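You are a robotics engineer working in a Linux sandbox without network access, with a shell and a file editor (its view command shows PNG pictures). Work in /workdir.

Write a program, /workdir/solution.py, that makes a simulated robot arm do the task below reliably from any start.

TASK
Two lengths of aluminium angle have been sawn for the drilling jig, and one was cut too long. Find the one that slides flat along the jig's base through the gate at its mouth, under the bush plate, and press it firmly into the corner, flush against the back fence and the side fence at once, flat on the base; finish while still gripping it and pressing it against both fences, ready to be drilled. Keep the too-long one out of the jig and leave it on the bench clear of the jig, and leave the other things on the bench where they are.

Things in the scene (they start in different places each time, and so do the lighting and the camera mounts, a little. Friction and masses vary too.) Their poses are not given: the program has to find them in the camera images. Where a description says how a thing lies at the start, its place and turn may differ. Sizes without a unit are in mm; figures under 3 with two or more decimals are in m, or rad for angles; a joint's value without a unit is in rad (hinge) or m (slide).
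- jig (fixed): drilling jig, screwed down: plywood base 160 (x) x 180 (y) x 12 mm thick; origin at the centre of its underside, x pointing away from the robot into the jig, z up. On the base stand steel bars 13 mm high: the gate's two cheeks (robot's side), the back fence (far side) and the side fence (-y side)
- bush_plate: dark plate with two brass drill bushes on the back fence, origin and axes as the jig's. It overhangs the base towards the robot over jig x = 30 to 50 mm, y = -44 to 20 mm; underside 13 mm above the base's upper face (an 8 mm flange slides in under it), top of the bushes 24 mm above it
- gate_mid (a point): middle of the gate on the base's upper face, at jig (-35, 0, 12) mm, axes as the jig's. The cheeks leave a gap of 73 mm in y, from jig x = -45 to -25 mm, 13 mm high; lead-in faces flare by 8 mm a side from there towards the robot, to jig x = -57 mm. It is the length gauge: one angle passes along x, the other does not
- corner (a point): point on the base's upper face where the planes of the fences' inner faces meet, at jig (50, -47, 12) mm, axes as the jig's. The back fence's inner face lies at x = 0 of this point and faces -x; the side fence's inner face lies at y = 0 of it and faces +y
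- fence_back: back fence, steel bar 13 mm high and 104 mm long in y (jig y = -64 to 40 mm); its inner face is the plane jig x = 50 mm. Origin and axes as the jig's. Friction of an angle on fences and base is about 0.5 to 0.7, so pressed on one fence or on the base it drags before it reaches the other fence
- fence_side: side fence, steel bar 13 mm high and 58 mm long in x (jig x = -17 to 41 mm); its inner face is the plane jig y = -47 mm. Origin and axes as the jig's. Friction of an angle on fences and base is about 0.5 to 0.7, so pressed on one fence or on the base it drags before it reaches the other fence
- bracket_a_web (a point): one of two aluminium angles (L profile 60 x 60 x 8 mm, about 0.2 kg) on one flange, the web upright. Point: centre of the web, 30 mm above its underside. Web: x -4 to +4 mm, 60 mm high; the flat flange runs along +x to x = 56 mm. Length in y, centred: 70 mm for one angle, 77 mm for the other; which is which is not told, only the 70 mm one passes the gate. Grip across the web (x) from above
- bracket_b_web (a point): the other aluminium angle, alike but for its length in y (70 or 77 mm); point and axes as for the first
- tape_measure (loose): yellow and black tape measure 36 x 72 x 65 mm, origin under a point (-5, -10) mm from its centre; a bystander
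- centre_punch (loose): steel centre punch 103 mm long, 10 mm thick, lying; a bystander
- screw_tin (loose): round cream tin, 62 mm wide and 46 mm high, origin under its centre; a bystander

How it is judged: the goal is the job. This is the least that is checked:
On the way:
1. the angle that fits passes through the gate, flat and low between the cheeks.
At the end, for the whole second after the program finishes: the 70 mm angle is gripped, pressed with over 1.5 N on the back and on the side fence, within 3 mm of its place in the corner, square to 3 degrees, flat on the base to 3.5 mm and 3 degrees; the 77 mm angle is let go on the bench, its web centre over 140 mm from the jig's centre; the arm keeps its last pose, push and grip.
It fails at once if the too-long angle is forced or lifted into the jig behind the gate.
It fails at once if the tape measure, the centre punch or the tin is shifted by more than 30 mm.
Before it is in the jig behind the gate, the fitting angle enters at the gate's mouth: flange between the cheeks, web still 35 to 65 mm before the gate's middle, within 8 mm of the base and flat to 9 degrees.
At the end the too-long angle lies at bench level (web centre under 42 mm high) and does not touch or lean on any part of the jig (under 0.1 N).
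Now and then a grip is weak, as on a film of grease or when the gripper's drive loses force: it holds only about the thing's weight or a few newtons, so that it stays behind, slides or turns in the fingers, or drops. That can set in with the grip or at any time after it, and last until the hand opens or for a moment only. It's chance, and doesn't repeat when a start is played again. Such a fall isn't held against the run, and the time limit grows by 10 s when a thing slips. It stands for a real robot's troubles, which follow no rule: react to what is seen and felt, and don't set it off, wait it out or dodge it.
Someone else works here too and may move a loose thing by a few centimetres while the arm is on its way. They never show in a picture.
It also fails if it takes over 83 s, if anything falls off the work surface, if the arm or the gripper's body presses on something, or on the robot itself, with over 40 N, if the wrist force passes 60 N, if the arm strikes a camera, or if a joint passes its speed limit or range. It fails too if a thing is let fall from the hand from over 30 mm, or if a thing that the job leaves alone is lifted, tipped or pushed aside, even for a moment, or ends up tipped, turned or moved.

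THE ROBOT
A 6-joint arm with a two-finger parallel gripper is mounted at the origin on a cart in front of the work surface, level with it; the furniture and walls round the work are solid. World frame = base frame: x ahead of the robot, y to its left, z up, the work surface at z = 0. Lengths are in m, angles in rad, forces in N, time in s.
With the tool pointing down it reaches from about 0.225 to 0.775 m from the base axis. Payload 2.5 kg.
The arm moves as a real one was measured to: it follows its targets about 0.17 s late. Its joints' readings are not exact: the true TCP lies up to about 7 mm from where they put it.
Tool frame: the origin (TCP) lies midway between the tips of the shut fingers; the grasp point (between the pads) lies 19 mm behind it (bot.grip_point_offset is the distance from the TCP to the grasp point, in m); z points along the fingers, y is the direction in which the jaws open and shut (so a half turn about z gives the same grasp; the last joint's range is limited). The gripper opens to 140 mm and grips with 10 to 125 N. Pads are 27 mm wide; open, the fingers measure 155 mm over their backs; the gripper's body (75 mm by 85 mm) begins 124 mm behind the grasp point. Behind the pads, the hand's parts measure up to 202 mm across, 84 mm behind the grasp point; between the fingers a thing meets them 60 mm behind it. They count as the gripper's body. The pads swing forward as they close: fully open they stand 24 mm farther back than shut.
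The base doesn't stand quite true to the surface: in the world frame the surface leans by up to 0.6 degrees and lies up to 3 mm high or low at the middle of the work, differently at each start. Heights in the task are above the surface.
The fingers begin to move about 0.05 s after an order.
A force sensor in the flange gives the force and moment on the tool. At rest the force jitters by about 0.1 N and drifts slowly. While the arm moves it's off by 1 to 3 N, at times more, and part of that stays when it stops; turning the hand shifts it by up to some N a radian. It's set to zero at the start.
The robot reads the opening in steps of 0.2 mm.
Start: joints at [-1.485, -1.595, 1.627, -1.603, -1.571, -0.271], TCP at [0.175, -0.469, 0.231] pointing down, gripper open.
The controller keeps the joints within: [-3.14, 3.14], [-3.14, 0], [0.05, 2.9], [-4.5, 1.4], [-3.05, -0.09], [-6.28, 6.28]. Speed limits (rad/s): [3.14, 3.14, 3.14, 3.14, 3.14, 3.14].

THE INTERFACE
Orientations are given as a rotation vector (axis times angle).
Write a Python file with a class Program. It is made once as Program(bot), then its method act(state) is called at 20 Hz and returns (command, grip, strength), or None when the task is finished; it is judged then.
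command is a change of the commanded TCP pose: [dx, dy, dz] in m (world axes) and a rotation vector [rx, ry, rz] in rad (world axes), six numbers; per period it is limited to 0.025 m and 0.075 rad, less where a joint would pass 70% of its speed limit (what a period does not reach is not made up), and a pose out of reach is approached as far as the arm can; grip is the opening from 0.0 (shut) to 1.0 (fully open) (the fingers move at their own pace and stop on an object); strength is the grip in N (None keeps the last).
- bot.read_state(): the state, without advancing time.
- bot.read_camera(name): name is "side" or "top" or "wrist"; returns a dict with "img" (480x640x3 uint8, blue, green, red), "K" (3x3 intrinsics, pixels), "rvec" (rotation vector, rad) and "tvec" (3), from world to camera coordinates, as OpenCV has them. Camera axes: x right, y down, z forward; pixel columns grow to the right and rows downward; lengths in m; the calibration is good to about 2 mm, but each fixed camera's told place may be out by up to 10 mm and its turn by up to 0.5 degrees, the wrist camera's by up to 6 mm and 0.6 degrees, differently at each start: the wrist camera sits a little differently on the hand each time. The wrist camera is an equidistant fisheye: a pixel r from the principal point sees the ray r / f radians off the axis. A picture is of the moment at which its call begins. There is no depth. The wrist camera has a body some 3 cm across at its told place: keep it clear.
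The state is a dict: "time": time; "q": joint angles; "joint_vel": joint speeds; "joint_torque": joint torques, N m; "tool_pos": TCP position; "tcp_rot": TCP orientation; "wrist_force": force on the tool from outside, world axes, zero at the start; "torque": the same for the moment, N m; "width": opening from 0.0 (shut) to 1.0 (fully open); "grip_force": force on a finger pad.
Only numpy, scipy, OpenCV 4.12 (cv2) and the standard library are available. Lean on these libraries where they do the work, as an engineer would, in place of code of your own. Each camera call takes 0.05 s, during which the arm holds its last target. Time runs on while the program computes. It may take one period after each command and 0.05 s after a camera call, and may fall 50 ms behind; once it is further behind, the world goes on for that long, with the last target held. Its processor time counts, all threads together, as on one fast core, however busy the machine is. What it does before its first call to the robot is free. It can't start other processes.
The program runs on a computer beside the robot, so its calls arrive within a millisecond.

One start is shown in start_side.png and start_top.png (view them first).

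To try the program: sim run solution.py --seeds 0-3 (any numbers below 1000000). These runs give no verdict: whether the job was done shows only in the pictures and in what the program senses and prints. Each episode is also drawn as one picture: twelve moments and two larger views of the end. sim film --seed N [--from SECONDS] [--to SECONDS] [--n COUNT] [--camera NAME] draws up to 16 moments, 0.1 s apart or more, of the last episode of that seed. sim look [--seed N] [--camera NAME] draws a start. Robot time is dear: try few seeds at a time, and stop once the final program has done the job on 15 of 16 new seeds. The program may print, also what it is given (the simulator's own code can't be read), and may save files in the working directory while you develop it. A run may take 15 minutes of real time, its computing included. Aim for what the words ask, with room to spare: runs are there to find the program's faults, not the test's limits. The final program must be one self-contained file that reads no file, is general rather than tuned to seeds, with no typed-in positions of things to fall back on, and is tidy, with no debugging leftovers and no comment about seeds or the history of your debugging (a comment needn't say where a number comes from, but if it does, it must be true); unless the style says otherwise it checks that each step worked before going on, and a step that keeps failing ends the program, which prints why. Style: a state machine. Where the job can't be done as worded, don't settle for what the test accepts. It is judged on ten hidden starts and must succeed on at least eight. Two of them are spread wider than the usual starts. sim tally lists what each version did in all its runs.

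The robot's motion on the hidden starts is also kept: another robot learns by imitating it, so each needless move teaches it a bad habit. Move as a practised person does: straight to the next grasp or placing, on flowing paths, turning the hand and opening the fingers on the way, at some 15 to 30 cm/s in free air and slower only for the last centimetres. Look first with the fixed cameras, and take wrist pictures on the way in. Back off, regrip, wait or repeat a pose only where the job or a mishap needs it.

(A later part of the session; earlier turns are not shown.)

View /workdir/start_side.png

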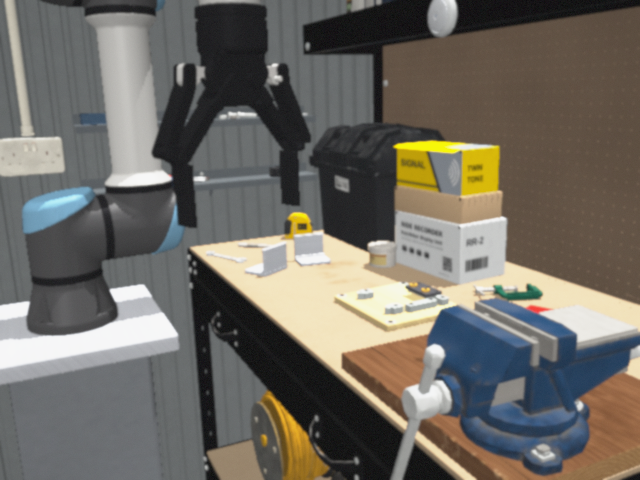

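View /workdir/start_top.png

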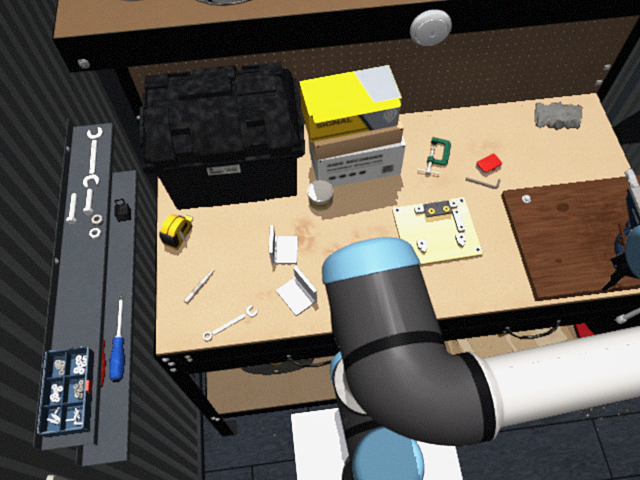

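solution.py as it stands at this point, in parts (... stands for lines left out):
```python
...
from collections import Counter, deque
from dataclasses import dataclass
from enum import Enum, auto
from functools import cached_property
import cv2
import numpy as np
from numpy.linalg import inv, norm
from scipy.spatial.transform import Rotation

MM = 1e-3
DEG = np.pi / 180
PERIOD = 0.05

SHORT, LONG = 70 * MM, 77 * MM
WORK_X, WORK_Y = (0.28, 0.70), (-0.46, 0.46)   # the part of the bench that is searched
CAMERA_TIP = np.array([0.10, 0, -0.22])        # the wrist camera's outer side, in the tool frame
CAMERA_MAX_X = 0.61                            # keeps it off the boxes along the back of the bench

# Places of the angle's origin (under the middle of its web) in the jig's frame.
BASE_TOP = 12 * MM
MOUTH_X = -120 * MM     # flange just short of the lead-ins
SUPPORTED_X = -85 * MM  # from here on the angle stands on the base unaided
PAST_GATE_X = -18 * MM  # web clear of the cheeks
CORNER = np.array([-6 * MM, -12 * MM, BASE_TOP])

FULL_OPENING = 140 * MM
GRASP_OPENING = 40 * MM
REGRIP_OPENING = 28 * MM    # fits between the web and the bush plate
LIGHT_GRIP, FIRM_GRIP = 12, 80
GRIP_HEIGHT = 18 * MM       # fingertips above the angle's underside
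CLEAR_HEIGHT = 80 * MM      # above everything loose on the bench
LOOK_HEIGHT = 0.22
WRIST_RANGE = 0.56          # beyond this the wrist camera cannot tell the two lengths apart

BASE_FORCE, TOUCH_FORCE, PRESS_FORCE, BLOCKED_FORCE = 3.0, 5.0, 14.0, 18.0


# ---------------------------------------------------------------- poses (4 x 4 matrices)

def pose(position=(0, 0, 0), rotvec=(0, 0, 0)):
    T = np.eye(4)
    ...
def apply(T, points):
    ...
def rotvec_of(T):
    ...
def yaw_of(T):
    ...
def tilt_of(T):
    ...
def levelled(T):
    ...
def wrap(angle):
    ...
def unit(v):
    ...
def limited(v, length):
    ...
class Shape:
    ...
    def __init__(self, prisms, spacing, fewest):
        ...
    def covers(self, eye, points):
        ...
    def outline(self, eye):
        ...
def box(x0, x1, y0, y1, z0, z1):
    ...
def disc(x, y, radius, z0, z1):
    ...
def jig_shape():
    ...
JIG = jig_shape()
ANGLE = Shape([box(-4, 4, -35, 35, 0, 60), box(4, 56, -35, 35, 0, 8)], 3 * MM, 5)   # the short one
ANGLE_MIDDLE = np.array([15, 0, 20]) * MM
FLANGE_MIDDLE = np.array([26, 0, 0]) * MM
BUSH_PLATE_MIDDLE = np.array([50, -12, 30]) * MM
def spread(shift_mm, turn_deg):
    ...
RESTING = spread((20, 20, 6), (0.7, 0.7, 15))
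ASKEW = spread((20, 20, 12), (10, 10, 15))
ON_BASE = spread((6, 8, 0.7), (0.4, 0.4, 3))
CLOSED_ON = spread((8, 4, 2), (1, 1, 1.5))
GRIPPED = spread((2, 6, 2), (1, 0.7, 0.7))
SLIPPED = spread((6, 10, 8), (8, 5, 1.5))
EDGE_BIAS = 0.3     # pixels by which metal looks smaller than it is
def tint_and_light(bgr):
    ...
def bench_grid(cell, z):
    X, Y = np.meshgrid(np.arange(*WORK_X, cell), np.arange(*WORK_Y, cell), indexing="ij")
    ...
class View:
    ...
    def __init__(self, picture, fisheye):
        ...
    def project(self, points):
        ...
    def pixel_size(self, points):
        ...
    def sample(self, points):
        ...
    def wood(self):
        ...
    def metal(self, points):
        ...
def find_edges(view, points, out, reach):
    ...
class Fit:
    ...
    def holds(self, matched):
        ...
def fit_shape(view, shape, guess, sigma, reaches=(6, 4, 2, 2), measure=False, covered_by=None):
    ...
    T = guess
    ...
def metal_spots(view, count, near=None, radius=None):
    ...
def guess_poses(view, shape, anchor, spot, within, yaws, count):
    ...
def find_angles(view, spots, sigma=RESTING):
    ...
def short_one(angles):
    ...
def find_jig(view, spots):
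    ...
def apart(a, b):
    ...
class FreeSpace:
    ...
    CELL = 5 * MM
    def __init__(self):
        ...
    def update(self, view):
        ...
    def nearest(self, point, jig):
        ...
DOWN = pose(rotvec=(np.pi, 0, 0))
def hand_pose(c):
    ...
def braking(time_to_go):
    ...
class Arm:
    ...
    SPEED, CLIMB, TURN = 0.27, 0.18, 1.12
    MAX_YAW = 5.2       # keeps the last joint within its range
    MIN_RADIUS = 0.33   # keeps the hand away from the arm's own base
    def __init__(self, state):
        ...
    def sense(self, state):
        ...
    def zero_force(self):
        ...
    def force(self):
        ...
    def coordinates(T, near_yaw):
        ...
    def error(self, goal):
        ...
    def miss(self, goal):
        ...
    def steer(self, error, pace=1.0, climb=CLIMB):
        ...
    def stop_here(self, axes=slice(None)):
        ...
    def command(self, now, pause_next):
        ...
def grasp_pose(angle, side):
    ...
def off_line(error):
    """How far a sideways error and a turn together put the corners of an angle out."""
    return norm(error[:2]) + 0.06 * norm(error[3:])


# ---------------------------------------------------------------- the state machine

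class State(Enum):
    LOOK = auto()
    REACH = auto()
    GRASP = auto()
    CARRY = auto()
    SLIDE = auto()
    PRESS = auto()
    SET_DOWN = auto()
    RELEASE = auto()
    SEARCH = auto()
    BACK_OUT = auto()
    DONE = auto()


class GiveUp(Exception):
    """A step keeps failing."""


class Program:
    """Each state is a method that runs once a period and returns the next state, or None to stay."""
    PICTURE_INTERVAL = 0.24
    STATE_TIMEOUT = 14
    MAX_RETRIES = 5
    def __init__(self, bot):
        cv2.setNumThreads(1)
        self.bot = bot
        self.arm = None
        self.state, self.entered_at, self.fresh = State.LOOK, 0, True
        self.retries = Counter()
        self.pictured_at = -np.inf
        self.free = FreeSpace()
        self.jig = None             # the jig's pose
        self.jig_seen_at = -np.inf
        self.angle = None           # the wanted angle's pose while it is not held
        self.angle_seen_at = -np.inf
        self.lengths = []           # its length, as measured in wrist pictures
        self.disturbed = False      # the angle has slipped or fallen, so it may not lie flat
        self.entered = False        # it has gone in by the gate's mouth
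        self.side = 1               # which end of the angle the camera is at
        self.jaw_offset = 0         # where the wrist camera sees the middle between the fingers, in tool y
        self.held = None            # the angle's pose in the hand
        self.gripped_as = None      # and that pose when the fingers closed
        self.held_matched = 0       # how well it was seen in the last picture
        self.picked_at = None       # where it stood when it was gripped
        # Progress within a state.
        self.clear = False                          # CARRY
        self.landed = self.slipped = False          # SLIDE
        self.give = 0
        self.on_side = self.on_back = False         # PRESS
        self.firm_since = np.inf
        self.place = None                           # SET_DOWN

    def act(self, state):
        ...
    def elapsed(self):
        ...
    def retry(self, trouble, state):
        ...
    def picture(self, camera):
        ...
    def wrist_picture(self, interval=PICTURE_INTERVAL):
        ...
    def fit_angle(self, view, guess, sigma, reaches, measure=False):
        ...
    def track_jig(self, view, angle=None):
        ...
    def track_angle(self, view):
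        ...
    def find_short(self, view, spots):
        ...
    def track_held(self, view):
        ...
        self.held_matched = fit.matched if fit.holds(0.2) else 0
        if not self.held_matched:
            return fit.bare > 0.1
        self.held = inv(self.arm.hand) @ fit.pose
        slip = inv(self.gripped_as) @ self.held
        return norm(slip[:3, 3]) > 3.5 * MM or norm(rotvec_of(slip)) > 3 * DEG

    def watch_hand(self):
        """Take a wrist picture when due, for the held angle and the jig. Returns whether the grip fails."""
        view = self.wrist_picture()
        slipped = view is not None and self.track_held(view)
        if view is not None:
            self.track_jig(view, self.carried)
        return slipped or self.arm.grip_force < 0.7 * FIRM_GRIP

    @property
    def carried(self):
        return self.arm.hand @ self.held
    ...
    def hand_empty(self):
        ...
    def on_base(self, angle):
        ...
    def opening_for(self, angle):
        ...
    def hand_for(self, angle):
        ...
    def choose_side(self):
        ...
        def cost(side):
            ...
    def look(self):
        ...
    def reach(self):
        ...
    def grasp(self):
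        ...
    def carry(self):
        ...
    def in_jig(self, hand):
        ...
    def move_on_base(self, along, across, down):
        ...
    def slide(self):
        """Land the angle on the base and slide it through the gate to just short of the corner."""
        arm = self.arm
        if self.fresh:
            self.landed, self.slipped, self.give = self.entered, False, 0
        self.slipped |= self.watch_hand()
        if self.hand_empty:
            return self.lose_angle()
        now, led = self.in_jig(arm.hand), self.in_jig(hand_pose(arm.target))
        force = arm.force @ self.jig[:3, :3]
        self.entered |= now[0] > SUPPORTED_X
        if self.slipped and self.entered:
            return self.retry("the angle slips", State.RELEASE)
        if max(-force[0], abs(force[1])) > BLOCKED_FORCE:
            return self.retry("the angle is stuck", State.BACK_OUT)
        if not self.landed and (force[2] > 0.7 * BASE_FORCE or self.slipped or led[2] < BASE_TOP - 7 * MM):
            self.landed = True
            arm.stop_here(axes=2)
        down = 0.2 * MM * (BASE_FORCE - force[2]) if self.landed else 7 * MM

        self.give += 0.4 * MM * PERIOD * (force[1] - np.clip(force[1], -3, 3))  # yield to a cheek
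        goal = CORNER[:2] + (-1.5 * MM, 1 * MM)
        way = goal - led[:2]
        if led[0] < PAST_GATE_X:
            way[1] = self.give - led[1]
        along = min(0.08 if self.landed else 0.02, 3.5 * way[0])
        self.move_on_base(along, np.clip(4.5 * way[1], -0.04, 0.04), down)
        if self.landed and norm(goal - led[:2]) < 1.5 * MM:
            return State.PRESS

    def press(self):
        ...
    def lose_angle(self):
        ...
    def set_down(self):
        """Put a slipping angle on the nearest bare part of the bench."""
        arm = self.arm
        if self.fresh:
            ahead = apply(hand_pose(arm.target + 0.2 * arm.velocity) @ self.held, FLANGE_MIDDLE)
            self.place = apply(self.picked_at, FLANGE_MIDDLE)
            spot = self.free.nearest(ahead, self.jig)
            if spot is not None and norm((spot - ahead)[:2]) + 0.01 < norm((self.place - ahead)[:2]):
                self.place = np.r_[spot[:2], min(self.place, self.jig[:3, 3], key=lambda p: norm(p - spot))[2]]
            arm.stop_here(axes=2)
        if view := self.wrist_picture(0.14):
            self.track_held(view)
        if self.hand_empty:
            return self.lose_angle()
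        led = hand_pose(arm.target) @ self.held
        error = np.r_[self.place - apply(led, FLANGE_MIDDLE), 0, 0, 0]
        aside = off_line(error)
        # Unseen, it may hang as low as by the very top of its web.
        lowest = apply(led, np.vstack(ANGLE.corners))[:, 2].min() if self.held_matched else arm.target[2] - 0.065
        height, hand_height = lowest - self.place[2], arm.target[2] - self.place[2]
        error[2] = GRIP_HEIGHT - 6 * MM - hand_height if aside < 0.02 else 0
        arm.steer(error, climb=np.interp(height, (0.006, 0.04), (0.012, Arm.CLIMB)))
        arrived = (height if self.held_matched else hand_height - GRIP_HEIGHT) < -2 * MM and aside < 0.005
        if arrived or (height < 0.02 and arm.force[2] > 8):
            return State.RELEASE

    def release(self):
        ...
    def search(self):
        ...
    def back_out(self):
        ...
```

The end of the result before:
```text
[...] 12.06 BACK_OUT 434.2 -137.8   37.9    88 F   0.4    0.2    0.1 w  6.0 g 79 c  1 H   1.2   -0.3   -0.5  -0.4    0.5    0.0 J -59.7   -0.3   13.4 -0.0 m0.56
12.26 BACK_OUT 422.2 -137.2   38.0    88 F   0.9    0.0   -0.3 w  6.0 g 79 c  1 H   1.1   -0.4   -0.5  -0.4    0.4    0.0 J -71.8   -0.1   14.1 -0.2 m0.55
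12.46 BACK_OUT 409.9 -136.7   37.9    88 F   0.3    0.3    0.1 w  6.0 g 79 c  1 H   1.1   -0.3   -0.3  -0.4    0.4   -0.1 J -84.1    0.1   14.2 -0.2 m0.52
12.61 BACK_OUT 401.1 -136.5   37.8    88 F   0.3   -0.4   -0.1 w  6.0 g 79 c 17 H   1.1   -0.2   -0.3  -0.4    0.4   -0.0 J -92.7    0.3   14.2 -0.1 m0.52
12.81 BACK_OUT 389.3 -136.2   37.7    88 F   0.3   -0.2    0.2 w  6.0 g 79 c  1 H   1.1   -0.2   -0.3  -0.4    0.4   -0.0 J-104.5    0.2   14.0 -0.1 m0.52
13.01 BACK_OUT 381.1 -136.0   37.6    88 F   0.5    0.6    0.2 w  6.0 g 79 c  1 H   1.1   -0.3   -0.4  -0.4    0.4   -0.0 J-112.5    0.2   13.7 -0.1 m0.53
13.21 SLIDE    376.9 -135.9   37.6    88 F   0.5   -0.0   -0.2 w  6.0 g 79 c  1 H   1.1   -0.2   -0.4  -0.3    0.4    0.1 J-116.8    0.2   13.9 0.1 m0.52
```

```bash
cd /workdir; python3 - <<'E'
s=open('solution.py').read()
def R(a,b,n=1):
    global s
    assert s.count(a)==n,(a,s.count(a))
    s=s.replace(a,b)
R("MAX_RETRIES = 5","MAX_RETRIES = 8")
R("""            arm.stop_here(axes=2)
        if view := self.wrist_picture(0.14):""","""            if arm.velocity[2] < 0:
                arm.stop_here(axes=2)
        if view := self.wrist_picture(0.14):""")
R("""        arrived = (height if self.held_matched else hand_height - GRIP_HEIGHT) < -2 * MM and aside < 0.005
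        if arrived or (height < 0.02 and arm.force[2] > 8):""","""        left = (height if self.held_matched else hand_height - GRIP_HEIGHT) + arm.hand[2, 3] - arm.target[2]
        if (left < 0 and aside < 0.005) or (height < 0.02 and arm.force[2] > 8):""")
R("""        along = min(0.08 if self.landed else 0.02, 3.5 * way[0])
""","""        pace = np.interp(led[0], (IN_GATE_X - 4 * MM, IN_GATE_X + 4 * MM), (0.045, 0.09)) if self.landed else 0.02
        along = min(pace, 3.5 * way[0])
""")
R("SUPPORTED_X = -85 * MM ","IN_GATE_X = -100 * MM   # flange between the cheeks\nSUPPORTED_X = -85 * MM ")
R("""CLEAR_HEIGHT = 80 * MM      # above everything loose on the bench
LOOK_HEIGHT = 0.22
""","""CLEAR_HEIGHT = 80 * MM      # above everything loose on the bench
LOOK_HEIGHT = 0.22          # of the fingertips, for an overview with the wrist camera
""")
R("WORK_X, WORK_Y = (0.28, 0.70), (-0.46, 0.46)   # the","WORK_X, WORK_Y = (0.28, 0.70), (-0.46, 0.46)    # the")
R("-0.22])        # the wrist","-0.22])         # the wrist")
R("0.61                            # keeps","0.61                             # keeps")
R("""BASE_FORCE, TOUCH_FORCE, PRESS_FORCE, BLOCKED_FORCE = 3.0, 5.0, 14.0, 18.0""","""BASE_FORCE = 3.0            # keeps the angle flat on the base
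TOUCH_FORCE = 5.0           # more than the base's drag, so it means contact
PRESS_FORCE = 14.0          # on each fence at the end
BLOCKED_FORCE = 18.0""")
R("""        self.lengths = []           # its length""","""        self.lengths = []           # its length""")
R("""    def watch_hand(self):
        \"\"\"Take a wrist picture when due, for the held angle and the jig. Returns whether the grip fails.\"\"\"
        view = self.wrist_picture()
        slipped = view is not None and self.track_held(view)
        if view is not None:
""","""    def watch_hand(self):
        \"\"\"Take a wrist picture when due, for the held angle and the jig. Returns whether the grip fails.\"\"\"
        slipped = False
        if view := self.wrist_picture():
            slipped = self.track_held(view)
""")
open('solution.py','w').write(s)
E
awk 'length>120{print FILENAME": "FNR}' solution.py; sed -n '1,60p;136,160p;255,520p' solution.py
```

```text
"""Pick the 70 mm angle, slide it through the jig's gate and press it into the corner.

Things are located by fitting their outlines to metal-against-wood edges: first in the fixed
cameras, then in wrist pictures taken on the move. The held angle and the jig are measured in the
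same wrist pictures, so the camera's and the arm's errors cancel. Contact is made by force.

    LOOK -> REACH -> GRASP -> CARRY -> SLIDE -> PRESS -> done
    slipping in the air:   SET_DOWN -> RELEASE -> REACH
    slipping on the jig:   RELEASE -> REACH
    dropped or not found:  SEARCH -> REACH
    stuck in the jig:      BACK_OUT -> SLIDE
"""
from collections import Counter, deque
from dataclasses import dataclass
from enum import Enum, auto
from functools import cached_property

import cv2
import numpy as np
from numpy.linalg import inv, norm
from scipy.spatial.transform import Rotation

MM = 1e-3
DEG = np.pi / 180
PERIOD = 0.05

SHORT, LONG = 70 * MM, 77 * MM
WORK_X, WORK_Y = (0.28, 0.70), (-0.46, 0.46)    # the part of the bench that is searched
CAMERA_TIP = np.array([0.10, 0, -0.22])         # the wrist camera's outer side, in the tool frame
CAMERA_MAX_X = 0.61                             # keeps it off the boxes along the back of the bench

# Places of the angle's origin (under the middle of its web) in the jig's frame.
BASE_TOP = 12 * MM
MOUTH_X = -120 * MM     # flange just short of the lead-ins
IN_GATE_X = -100 * MM   # flange between the cheeks
SUPPORTED_X = -85 * MM  # from here on the angle stands on the base unaided
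PAST_GATE_X = -18 * MM  # web clear of the cheeks
CORNER = np.array([-6 * MM, -12 * MM, BASE_TOP])

FULL_OPENING = 140 * MM
GRASP_OPENING = 40 * MM
REGRIP_OPENING = 28 * MM    # fits between the web and the bush plate
LIGHT_GRIP, FIRM_GRIP = 12, 80
GRIP_HEIGHT = 18 * MM       # fingertips above the angle's underside
CLEAR_HEIGHT = 80 * MM      # above everything loose on the bench
LOOK_HEIGHT = 0.22          # of the fingertips, for an overview with the wrist camera
WRIST_RANGE = 0.56          # beyond this the wrist camera cannot tell the two lengths apart

BASE_FORCE = 3.0            # keeps the angle flat on the base
TOUCH_FORCE = 5.0           # more than the base's drag, so it means contact
PRESS_FORCE = 14.0          # on each fence at the end
BLOCKED_FORCE = 18.0


# ---------------------------------------------------------------- poses (4 x 4 matrices)

def pose(position=(0, 0, 0), rotvec=(0, 0, 0)):
    T = np.eye(4)
    T[:3, :3] = cv2.Rodrigues(np.array(rotvec, float))[0]
    T[:3, 3] = position
        return points[free], out[free]


def box(x0, x1, y0, y1, z0, z1):
    return [(x0, y0), (x1, y0), (x1, y1), (x0, y1)], z0, z1


def disc(x, y, radius, z0, z1):
    turn = np.arange(10) * np.pi / 5
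    return np.c_[x + radius * np.cos(turn), y + radius * np.sin(turn)], z0, z1


def jig_shape():
    """The jig's metal parts: fences, bush plate, cheeks with their lead-ins, and corner washers."""
    parts = [box(50, 65.6, -64, 40, 12, 25), box(-17, 41, -63, -47, 12, 25), box(30, 65.8, -44, 20, 25, 30.5)]
    for s in (-1, 1):
        parts += [box(-45, -25, s * 36.5, s * 56.5, 12, 25),
                  ([(-45, s * 36.5), (-57, s * 44.5), (-51.5, s * 52.8), (-39.5, s * 44.8)], 12, 25),
                  disc(68.5, s * 79.8, 8.5, 12, 14.2), disc(-68.5, s * 79.8, 8.5, 12, 14.2)]
    return Shape(parts, 4 * MM, 0)


JIG = jig_shape()
ANGLE = Shape([box(-4, 4, -35, 35, 0, 60), box(4, 56, -35, 35, 0, 8)], 3 * MM, 5)   # the short one
ANGLE_MIDDLE = np.array([15, 0, 20]) * MM
    length: float | None    # an angle's length, if it was asked for and both ends were seen

    def holds(self, matched):
        return self.matched > matched and self.bare < 0.12 * self.matched


def fit_shape(view, shape, guess, sigma, reaches=(6, 4, 2, 2), measure=False, covered_by=None):
    """Move a shape's outline onto the picture's edges, by robust least squares.

    sigma: spread of the guess; reaches: search range of each round, in pixels; measure: also fit
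    an angle's length; covered_by: (shape, pose) of a thing whose edges are to be left out."""
    prior = 1 / np.r_[sigma, 5 * MM if measure else 1e-6, 0.25] ** 2
    x = np.zeros(8)     # shift, turn, extra length, and the pixels by which outlines look swollen
    T = guess
    for reach in reaches:
        local, local_out = shape.outline(apply(inv(T), view.eye))
        end = np.sign(local[:, 1]) * np.isclose(np.abs(local[:, 1]), SHORT / 2)
        points = apply(T, local + np.outer(end * x[6] / 2, (0, 1, 0)))
        out = local_out @ T[:3, :3].T
        clear = np.ones(len(points), bool)
        if covered_by:
            back = inv(covered_by[1])
            clear = ~covered_by[0].covers(apply(back, view.eye), apply(back, points + 2 * MM * out))
        offset, found = find_edges(view, points, out, reach)
        found &= clear
        pixel = view.pixel_size(points)[:, None]
        J = np.c_[local_out, np.cross(local, local_out), end * local_out[:, 1] / 2, pixel] / pixel
        error, step = offset - x[7], np.zeros(8)
        for scale in np.geomspace(reach / 2, max(0.4, reach / 8), 4):
            weighted = J.T * found / (1 + ((error - J @ step) / scale) ** 2) ** 2
            step = np.linalg.solve(weighted @ J + np.diag(prior), weighted @ error - prior * x)
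        x += step
        T = guess @ pose(x[:3], x[3:6])
    hits = found * np.exp(-0.5 * ((error - J @ step) / 0.8) ** 2)
    tint, light = view.sample((points - 2.5 * pixel * out)[None])
    bare = clear & (hits < 0.3) & (tint[0] > 0.6 * view.wood[0]) & (light[0] > 0.33 * view.wood[1])
    both_ends = all(hits[(end == side) & (side * local_out[:, 1] > 0.5)].sum() > 5 for side in (-1, 1))
    count = max(clear.sum(), len(clear) / 2)
    return Fit(T, hits.sum() / count, bare.sum() / count, SHORT + x[6] if measure and both_ends else None)


def metal_spots(view, count, near=None, radius=None):
    """Places on the bench with a lump of metal and wood round it, best first."""
    cell = 5 * MM
    grid = bench_grid(cell, 0.02)
    seen = view.metal(grid)
    core = cv2.GaussianBlur(seen, (0, 0), 0.012 / cell)
    score = np.where(core > -0.1, core - cv2.GaussianBlur(seen, (0, 0), 0.04 / cell), 0)
    peaks = (score > 0.3) & (score == cv2.dilate(score, np.ones((15, 15), np.uint8)))
    peaks &= np.pad(np.ones(np.subtract(peaks.shape, 6), bool), 3)     # not what reaches in from outside
    if near is not None:
        peaks &= norm(grid[..., :2] - near[:2], axis=-1) < radius
    return grid[peaks][np.argsort(-score[peaks])[:count]]


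def guess_poses(view, shape, anchor, spot, within, yaws, count):
    """Resting poses, with the shape's point `anchor` `within` reach of `spot`, whose silhouettes match best."""
    cell = 3 * MM
    play = round(within / cell)
    half = int(max(norm(c - anchor, axis=1).max() for c in shape.corners) / cell) + 6
    ahead = (spot - view.eye) * (anchor[2] - view.eye[2]) / (spot[2] - view.eye[2])
    right = unit(np.cross(view.from_world[1, :3], ahead))
    axes = np.array([right, np.cross(unit(ahead), right)])
    ticks = np.arange(-half - play, half + play + 1) * cell
    seen = view.metal(view.eye + ahead + np.dstack(np.meshgrid(ticks, ticks)) @ axes)
    poses, scores = [], []
    for yaw in yaws:
        T = pose(view.eye + ahead, (0, 0, yaw)) @ pose(-anchor)
        mask = np.zeros((2 * half + 1,) * 2, np.uint8)
        for corners in shape.corners:
            rays = apply(T, corners) - view.eye
            flat = (rays * (ahead @ ahead / (rays @ ahead))[:, None]) @ axes.T / cell + half
            cv2.fillConvexPoly(mask, cv2.convexHull(np.int32(flat * 16)), 1, shift=4)
        template = 2 * np.float32(mask) - cv2.dilate(mask, np.ones((7, 7), np.uint8))
        _, score, _, where = cv2.minMaxLoc(cv2.matchTemplate(seen, template, cv2.TM_CCORR))
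        ray = ahead + (np.array(where) - play) * cell @ axes
        T[:3, 3] += ray * ahead[2] / ray[2] - ahead
        poses.append(T)
        scores.append(score / np.abs(template).sum())
    scores = np.array(scores)
    good = scores > max(0.35, 0.8 * scores.max())
    peaks = np.flatnonzero(good & (scores >= np.roll(scores, 1)) & (scores >= np.roll(scores, -1)))
    return [poses[i] for i in peaks[np.argsort(-scores[peaks])[:count]]]


def find_angles(view, spots, sigma=RESTING):
    """The angles that stand at any of the spots, best seen first."""
    fits = [fit_shape(view, ANGLE, guess, sigma, (8, 5, 3, 2, 2), measure=True) for spot in spots
            for guess in guess_poses(view, ANGLE, ANGLE_MIDDLE, spot, 0.033, np.arange(0, 360, 15) * DEG, 3)]
    angles = []
    for fit in sorted(fits, key=lambda f: -f.matched):
        plausible = fit.length is None or SHORT - 5 * MM < fit.length < LONG + 4 * MM
        if fit.holds(0.68) and plausible and all(apart(fit.pose, a.pose) > 0.05 for a in angles):
            angles.append(fit)
    return angles


def short_one(angles):
    """The short angle among those found, or None. Two are best told apart by comparing them."""
    angles = [fit for fit in angles if fit.length is not None]
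    pair = sorted(angles[:2], key=lambda fit: fit.length)
    if len(pair) == 2 and pair[1].length - pair[0].length > (LONG - SHORT) / 2:
        return pair[0]
    return next((fit for fit in angles if fit.length < (SHORT + LONG) / 2), None)


def find_jig(view, spots):
    """The jig's pose, if its bush plate is near one of the spots."""
    for spot in spots:
        for guess in guess_poses(view, JIG, BUSH_PLATE_MIDDLE, spot, 0.066, np.arange(-60, 61, 6) * DEG, 1):
            fit = fit_shape(view, JIG, guess, RESTING)
            if fit.matched > 0.45:
                return fit.pose
    return None


def apart(a, b):
    """Distance between two angles on the bench."""
    return norm((apply(a, FLANGE_MIDDLE) - apply(b, FLANGE_MIDDLE))[:2])


class FreeSpace:
    """Which parts of the bench were bare when last seen."""
    CELL = 5 * MM

    def __init__(self):
        self.grid = bench_grid(self.CELL, 0)
        self.bare = np.zeros(self.grid.shape[:2], np.uint8)

    def update(self, view):
        tint, light = view.sample(self.grid)
        seen = light > 0.4 * view.wood[1]
        self.bare[seen] = np.abs(tint / view.wood[0] - 1.1)[seen] < 0.55

    def nearest(self, point, jig):
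        """The nearest place off the jig with room for an angle's flange, or None."""
        off_jig = (np.abs(apply(inv(jig), self.grid)[..., :2]) > (0.08, 0.09)).any(-1)
        room = cv2.distanceTransform(np.pad(self.bare * off_jig, 1), cv2.DIST_L2, 5)[1:-1, 1:-1] * self.CELL
        places = self.grid[(room > 0.058) & (self.grid[..., 0] < CAMERA_MAX_X - 0.08)]
        return places[norm(places[:, :2] - point[:2], axis=1).argmin()] if len(places) else None


# ---------------------------------------------------------------- motion

DOWN = pose(rotvec=(np.pi, 0, 0))


def hand_pose(c):
    """The hand's pose from its coordinates: x, y, z, tilt about x and y, yaw."""
    return pose(c[:3], (c[3], c[4], 0)) @ pose(rotvec=(0, 0, c[5])) @ DOWN


def braking(time_to_go):
    """Share of full speed from which a move still ends gently at its goal."""
    ramp, tail = 0.45, 0.1
    return min(1, (np.sqrt(2 * time_to_go * ramp + tail ** 2) - tail) / ramp)


class Arm:
    """Turns wanted velocities into smooth commands, and keeps track of the commanded pose."""
    SPEED, CLIMB, TURN = 0.27, 0.18, 1.12
    MAX_YAW = 5.2       # keeps the last joint within its range
    MIN_RADIUS = 0.33   # keeps the hand away from the arm's own base

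    def __init__(self, state):
        self.forces = deque(maxlen=5)
        self.sense(state)
        self.target = self.coordinates(self.hand, 0)    # where the hand should be by now
        self.sent = self.target.copy()                  # where it has been told to be
        self.velocity, self.wanted = np.zeros(6), np.zeros(6)
        self.clock = self.time - PERIOD
        self.opening, self.strength = self.width, FIRM_GRIP
        self.zero_force()

    def sense(self, state):
        self.time = state["time"]
        self.hand = pose(state["tool_pos"], state["tcp_rot"])
        self.width = state["width"] * FULL_OPENING
        self.grip_force = state["grip_force"]
        self.forces.append(np.array(state["wrist_force"]))

    def zero_force(self):
        self.offset = np.mean(self.forces, axis=0)

    @property
    def force(self):
        return (self.forces[-1] + self.forces[-2]) / 2 - self.offset

    @staticmethod
    def coordinates(T, near_yaw):
        up = -T[:3, 2]
        tilt = unit(np.array([-up[1], up[0], 0])) * np.arccos(np.clip(up[2], -1, 1))
        yaw = yaw_of(pose(rotvec=-tilt) @ T)
        return np.r_[T[:3, 3], tilt[:2], near_yaw + wrap(yaw - near_yaw)]

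    def error(self, goal):
        """What is left to command to reach a hand pose."""
        goal = self.coordinates(goal, self.target[5])
        if abs(goal[5]) > self.MAX_YAW:
            goal[5] -= np.copysign(2 * np.pi, goal[5])
        return goal - self.target

    def miss(self, goal):
        """How far the fingertips and a held angle really are from where a hand pose puts them."""
        gap = inv(self.hand) @ goal
        return norm(gap[:3, 3]) + 0.05 * norm(rotvec_of(gap))

    def steer(self, error, pace=1.0, climb=CLIMB):
        """Head for a goal: sideways and turning in step with each other, and up or down on its own."""
        here, way = self.target[:2], unit(error[:2])
        if 0 < -here @ way < norm(error[:2]):       # bow the path round the base
            closest = here - (here @ way) * way
            error = error + np.r_[unit(closest) * 2 * max(0, self.MIN_RADIUS - norm(closest)), 0, 0, 0, 0]
        across = max(norm(error[:2]) / self.SPEED, norm(error[3:]) / self.TURN, 1e-9)
        self.wanted = error / across * min(pace, braking(across))
        self.wanted[2] = np.sign(error[2]) * min(climb, self.CLIMB * braking(abs(error[2]) / self.CLIMB))

    def stop_here(self, axes=slice(None)):
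        """Take back what has been commanded but not yet reached."""
        self.target[axes] = self.coordinates(self.hand, self.target[5])[axes]
        self.velocity[axes] = 0

    def command(self, now, pause_next):
        """This period's step. A picture holds the arm for a period: half is made up before, half after."""
        dt = np.clip(now - self.clock, PERIOD, 2 * PERIOD)
        self.clock = now
        change = self.wanted - self.velocity
        self.velocity += np.r_[limited(change[:2], 0.7 * dt), limited(change[2], 0.7 * dt),
                               limited(change[3:], 3.0 * dt)]
        self.target += self.velocity * dt
        self.wanted = np.zeros(6)
        # Stay inside the controller's limits, so that every step is carried out in full.
        step = self.target + pause_next * self.velocity * PERIOD / 2 - self.sent
        x, y = self.sent[:2]
        swing = (x * step[1] - y * step[0]) / (x * x + y * y)
        step /= max(1, norm(step[:3]) / 0.022, norm(step[3:]) / 0.073, abs(step[5] - swing) / 0.085)
        turn = rotvec_of(hand_pose(self.sent + step) @ inv(hand_pose(self.sent)))
        self.sent += step
        return np.r_[step[:3], turn]


def grasp_pose(angle, side):
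    """The hand across the middle of an angle's web, with the camera at its +y or -y end."""
    return angle @ pose((0, 0, GRIP_HEIGHT), (0, 0, side * np.pi / 2)) @ DOWN


def off_line(error):
    """How far a sideways error and a turn together put the corners of an angle out."""
    return norm(error[:2]) + 0.06 * norm(error[3:])


# ---------------------------------------------------------------- the state machine

class State(Enum):
    LOOK = auto()
    REACH = auto()
    GRASP = auto()
    CARRY = auto()
    SLIDE = auto()
    PRESS = auto()
    SET_DOWN = auto()
    RELEASE = auto()
    SEARCH = auto()
    BACK_OUT = auto()
    DONE = auto()
```

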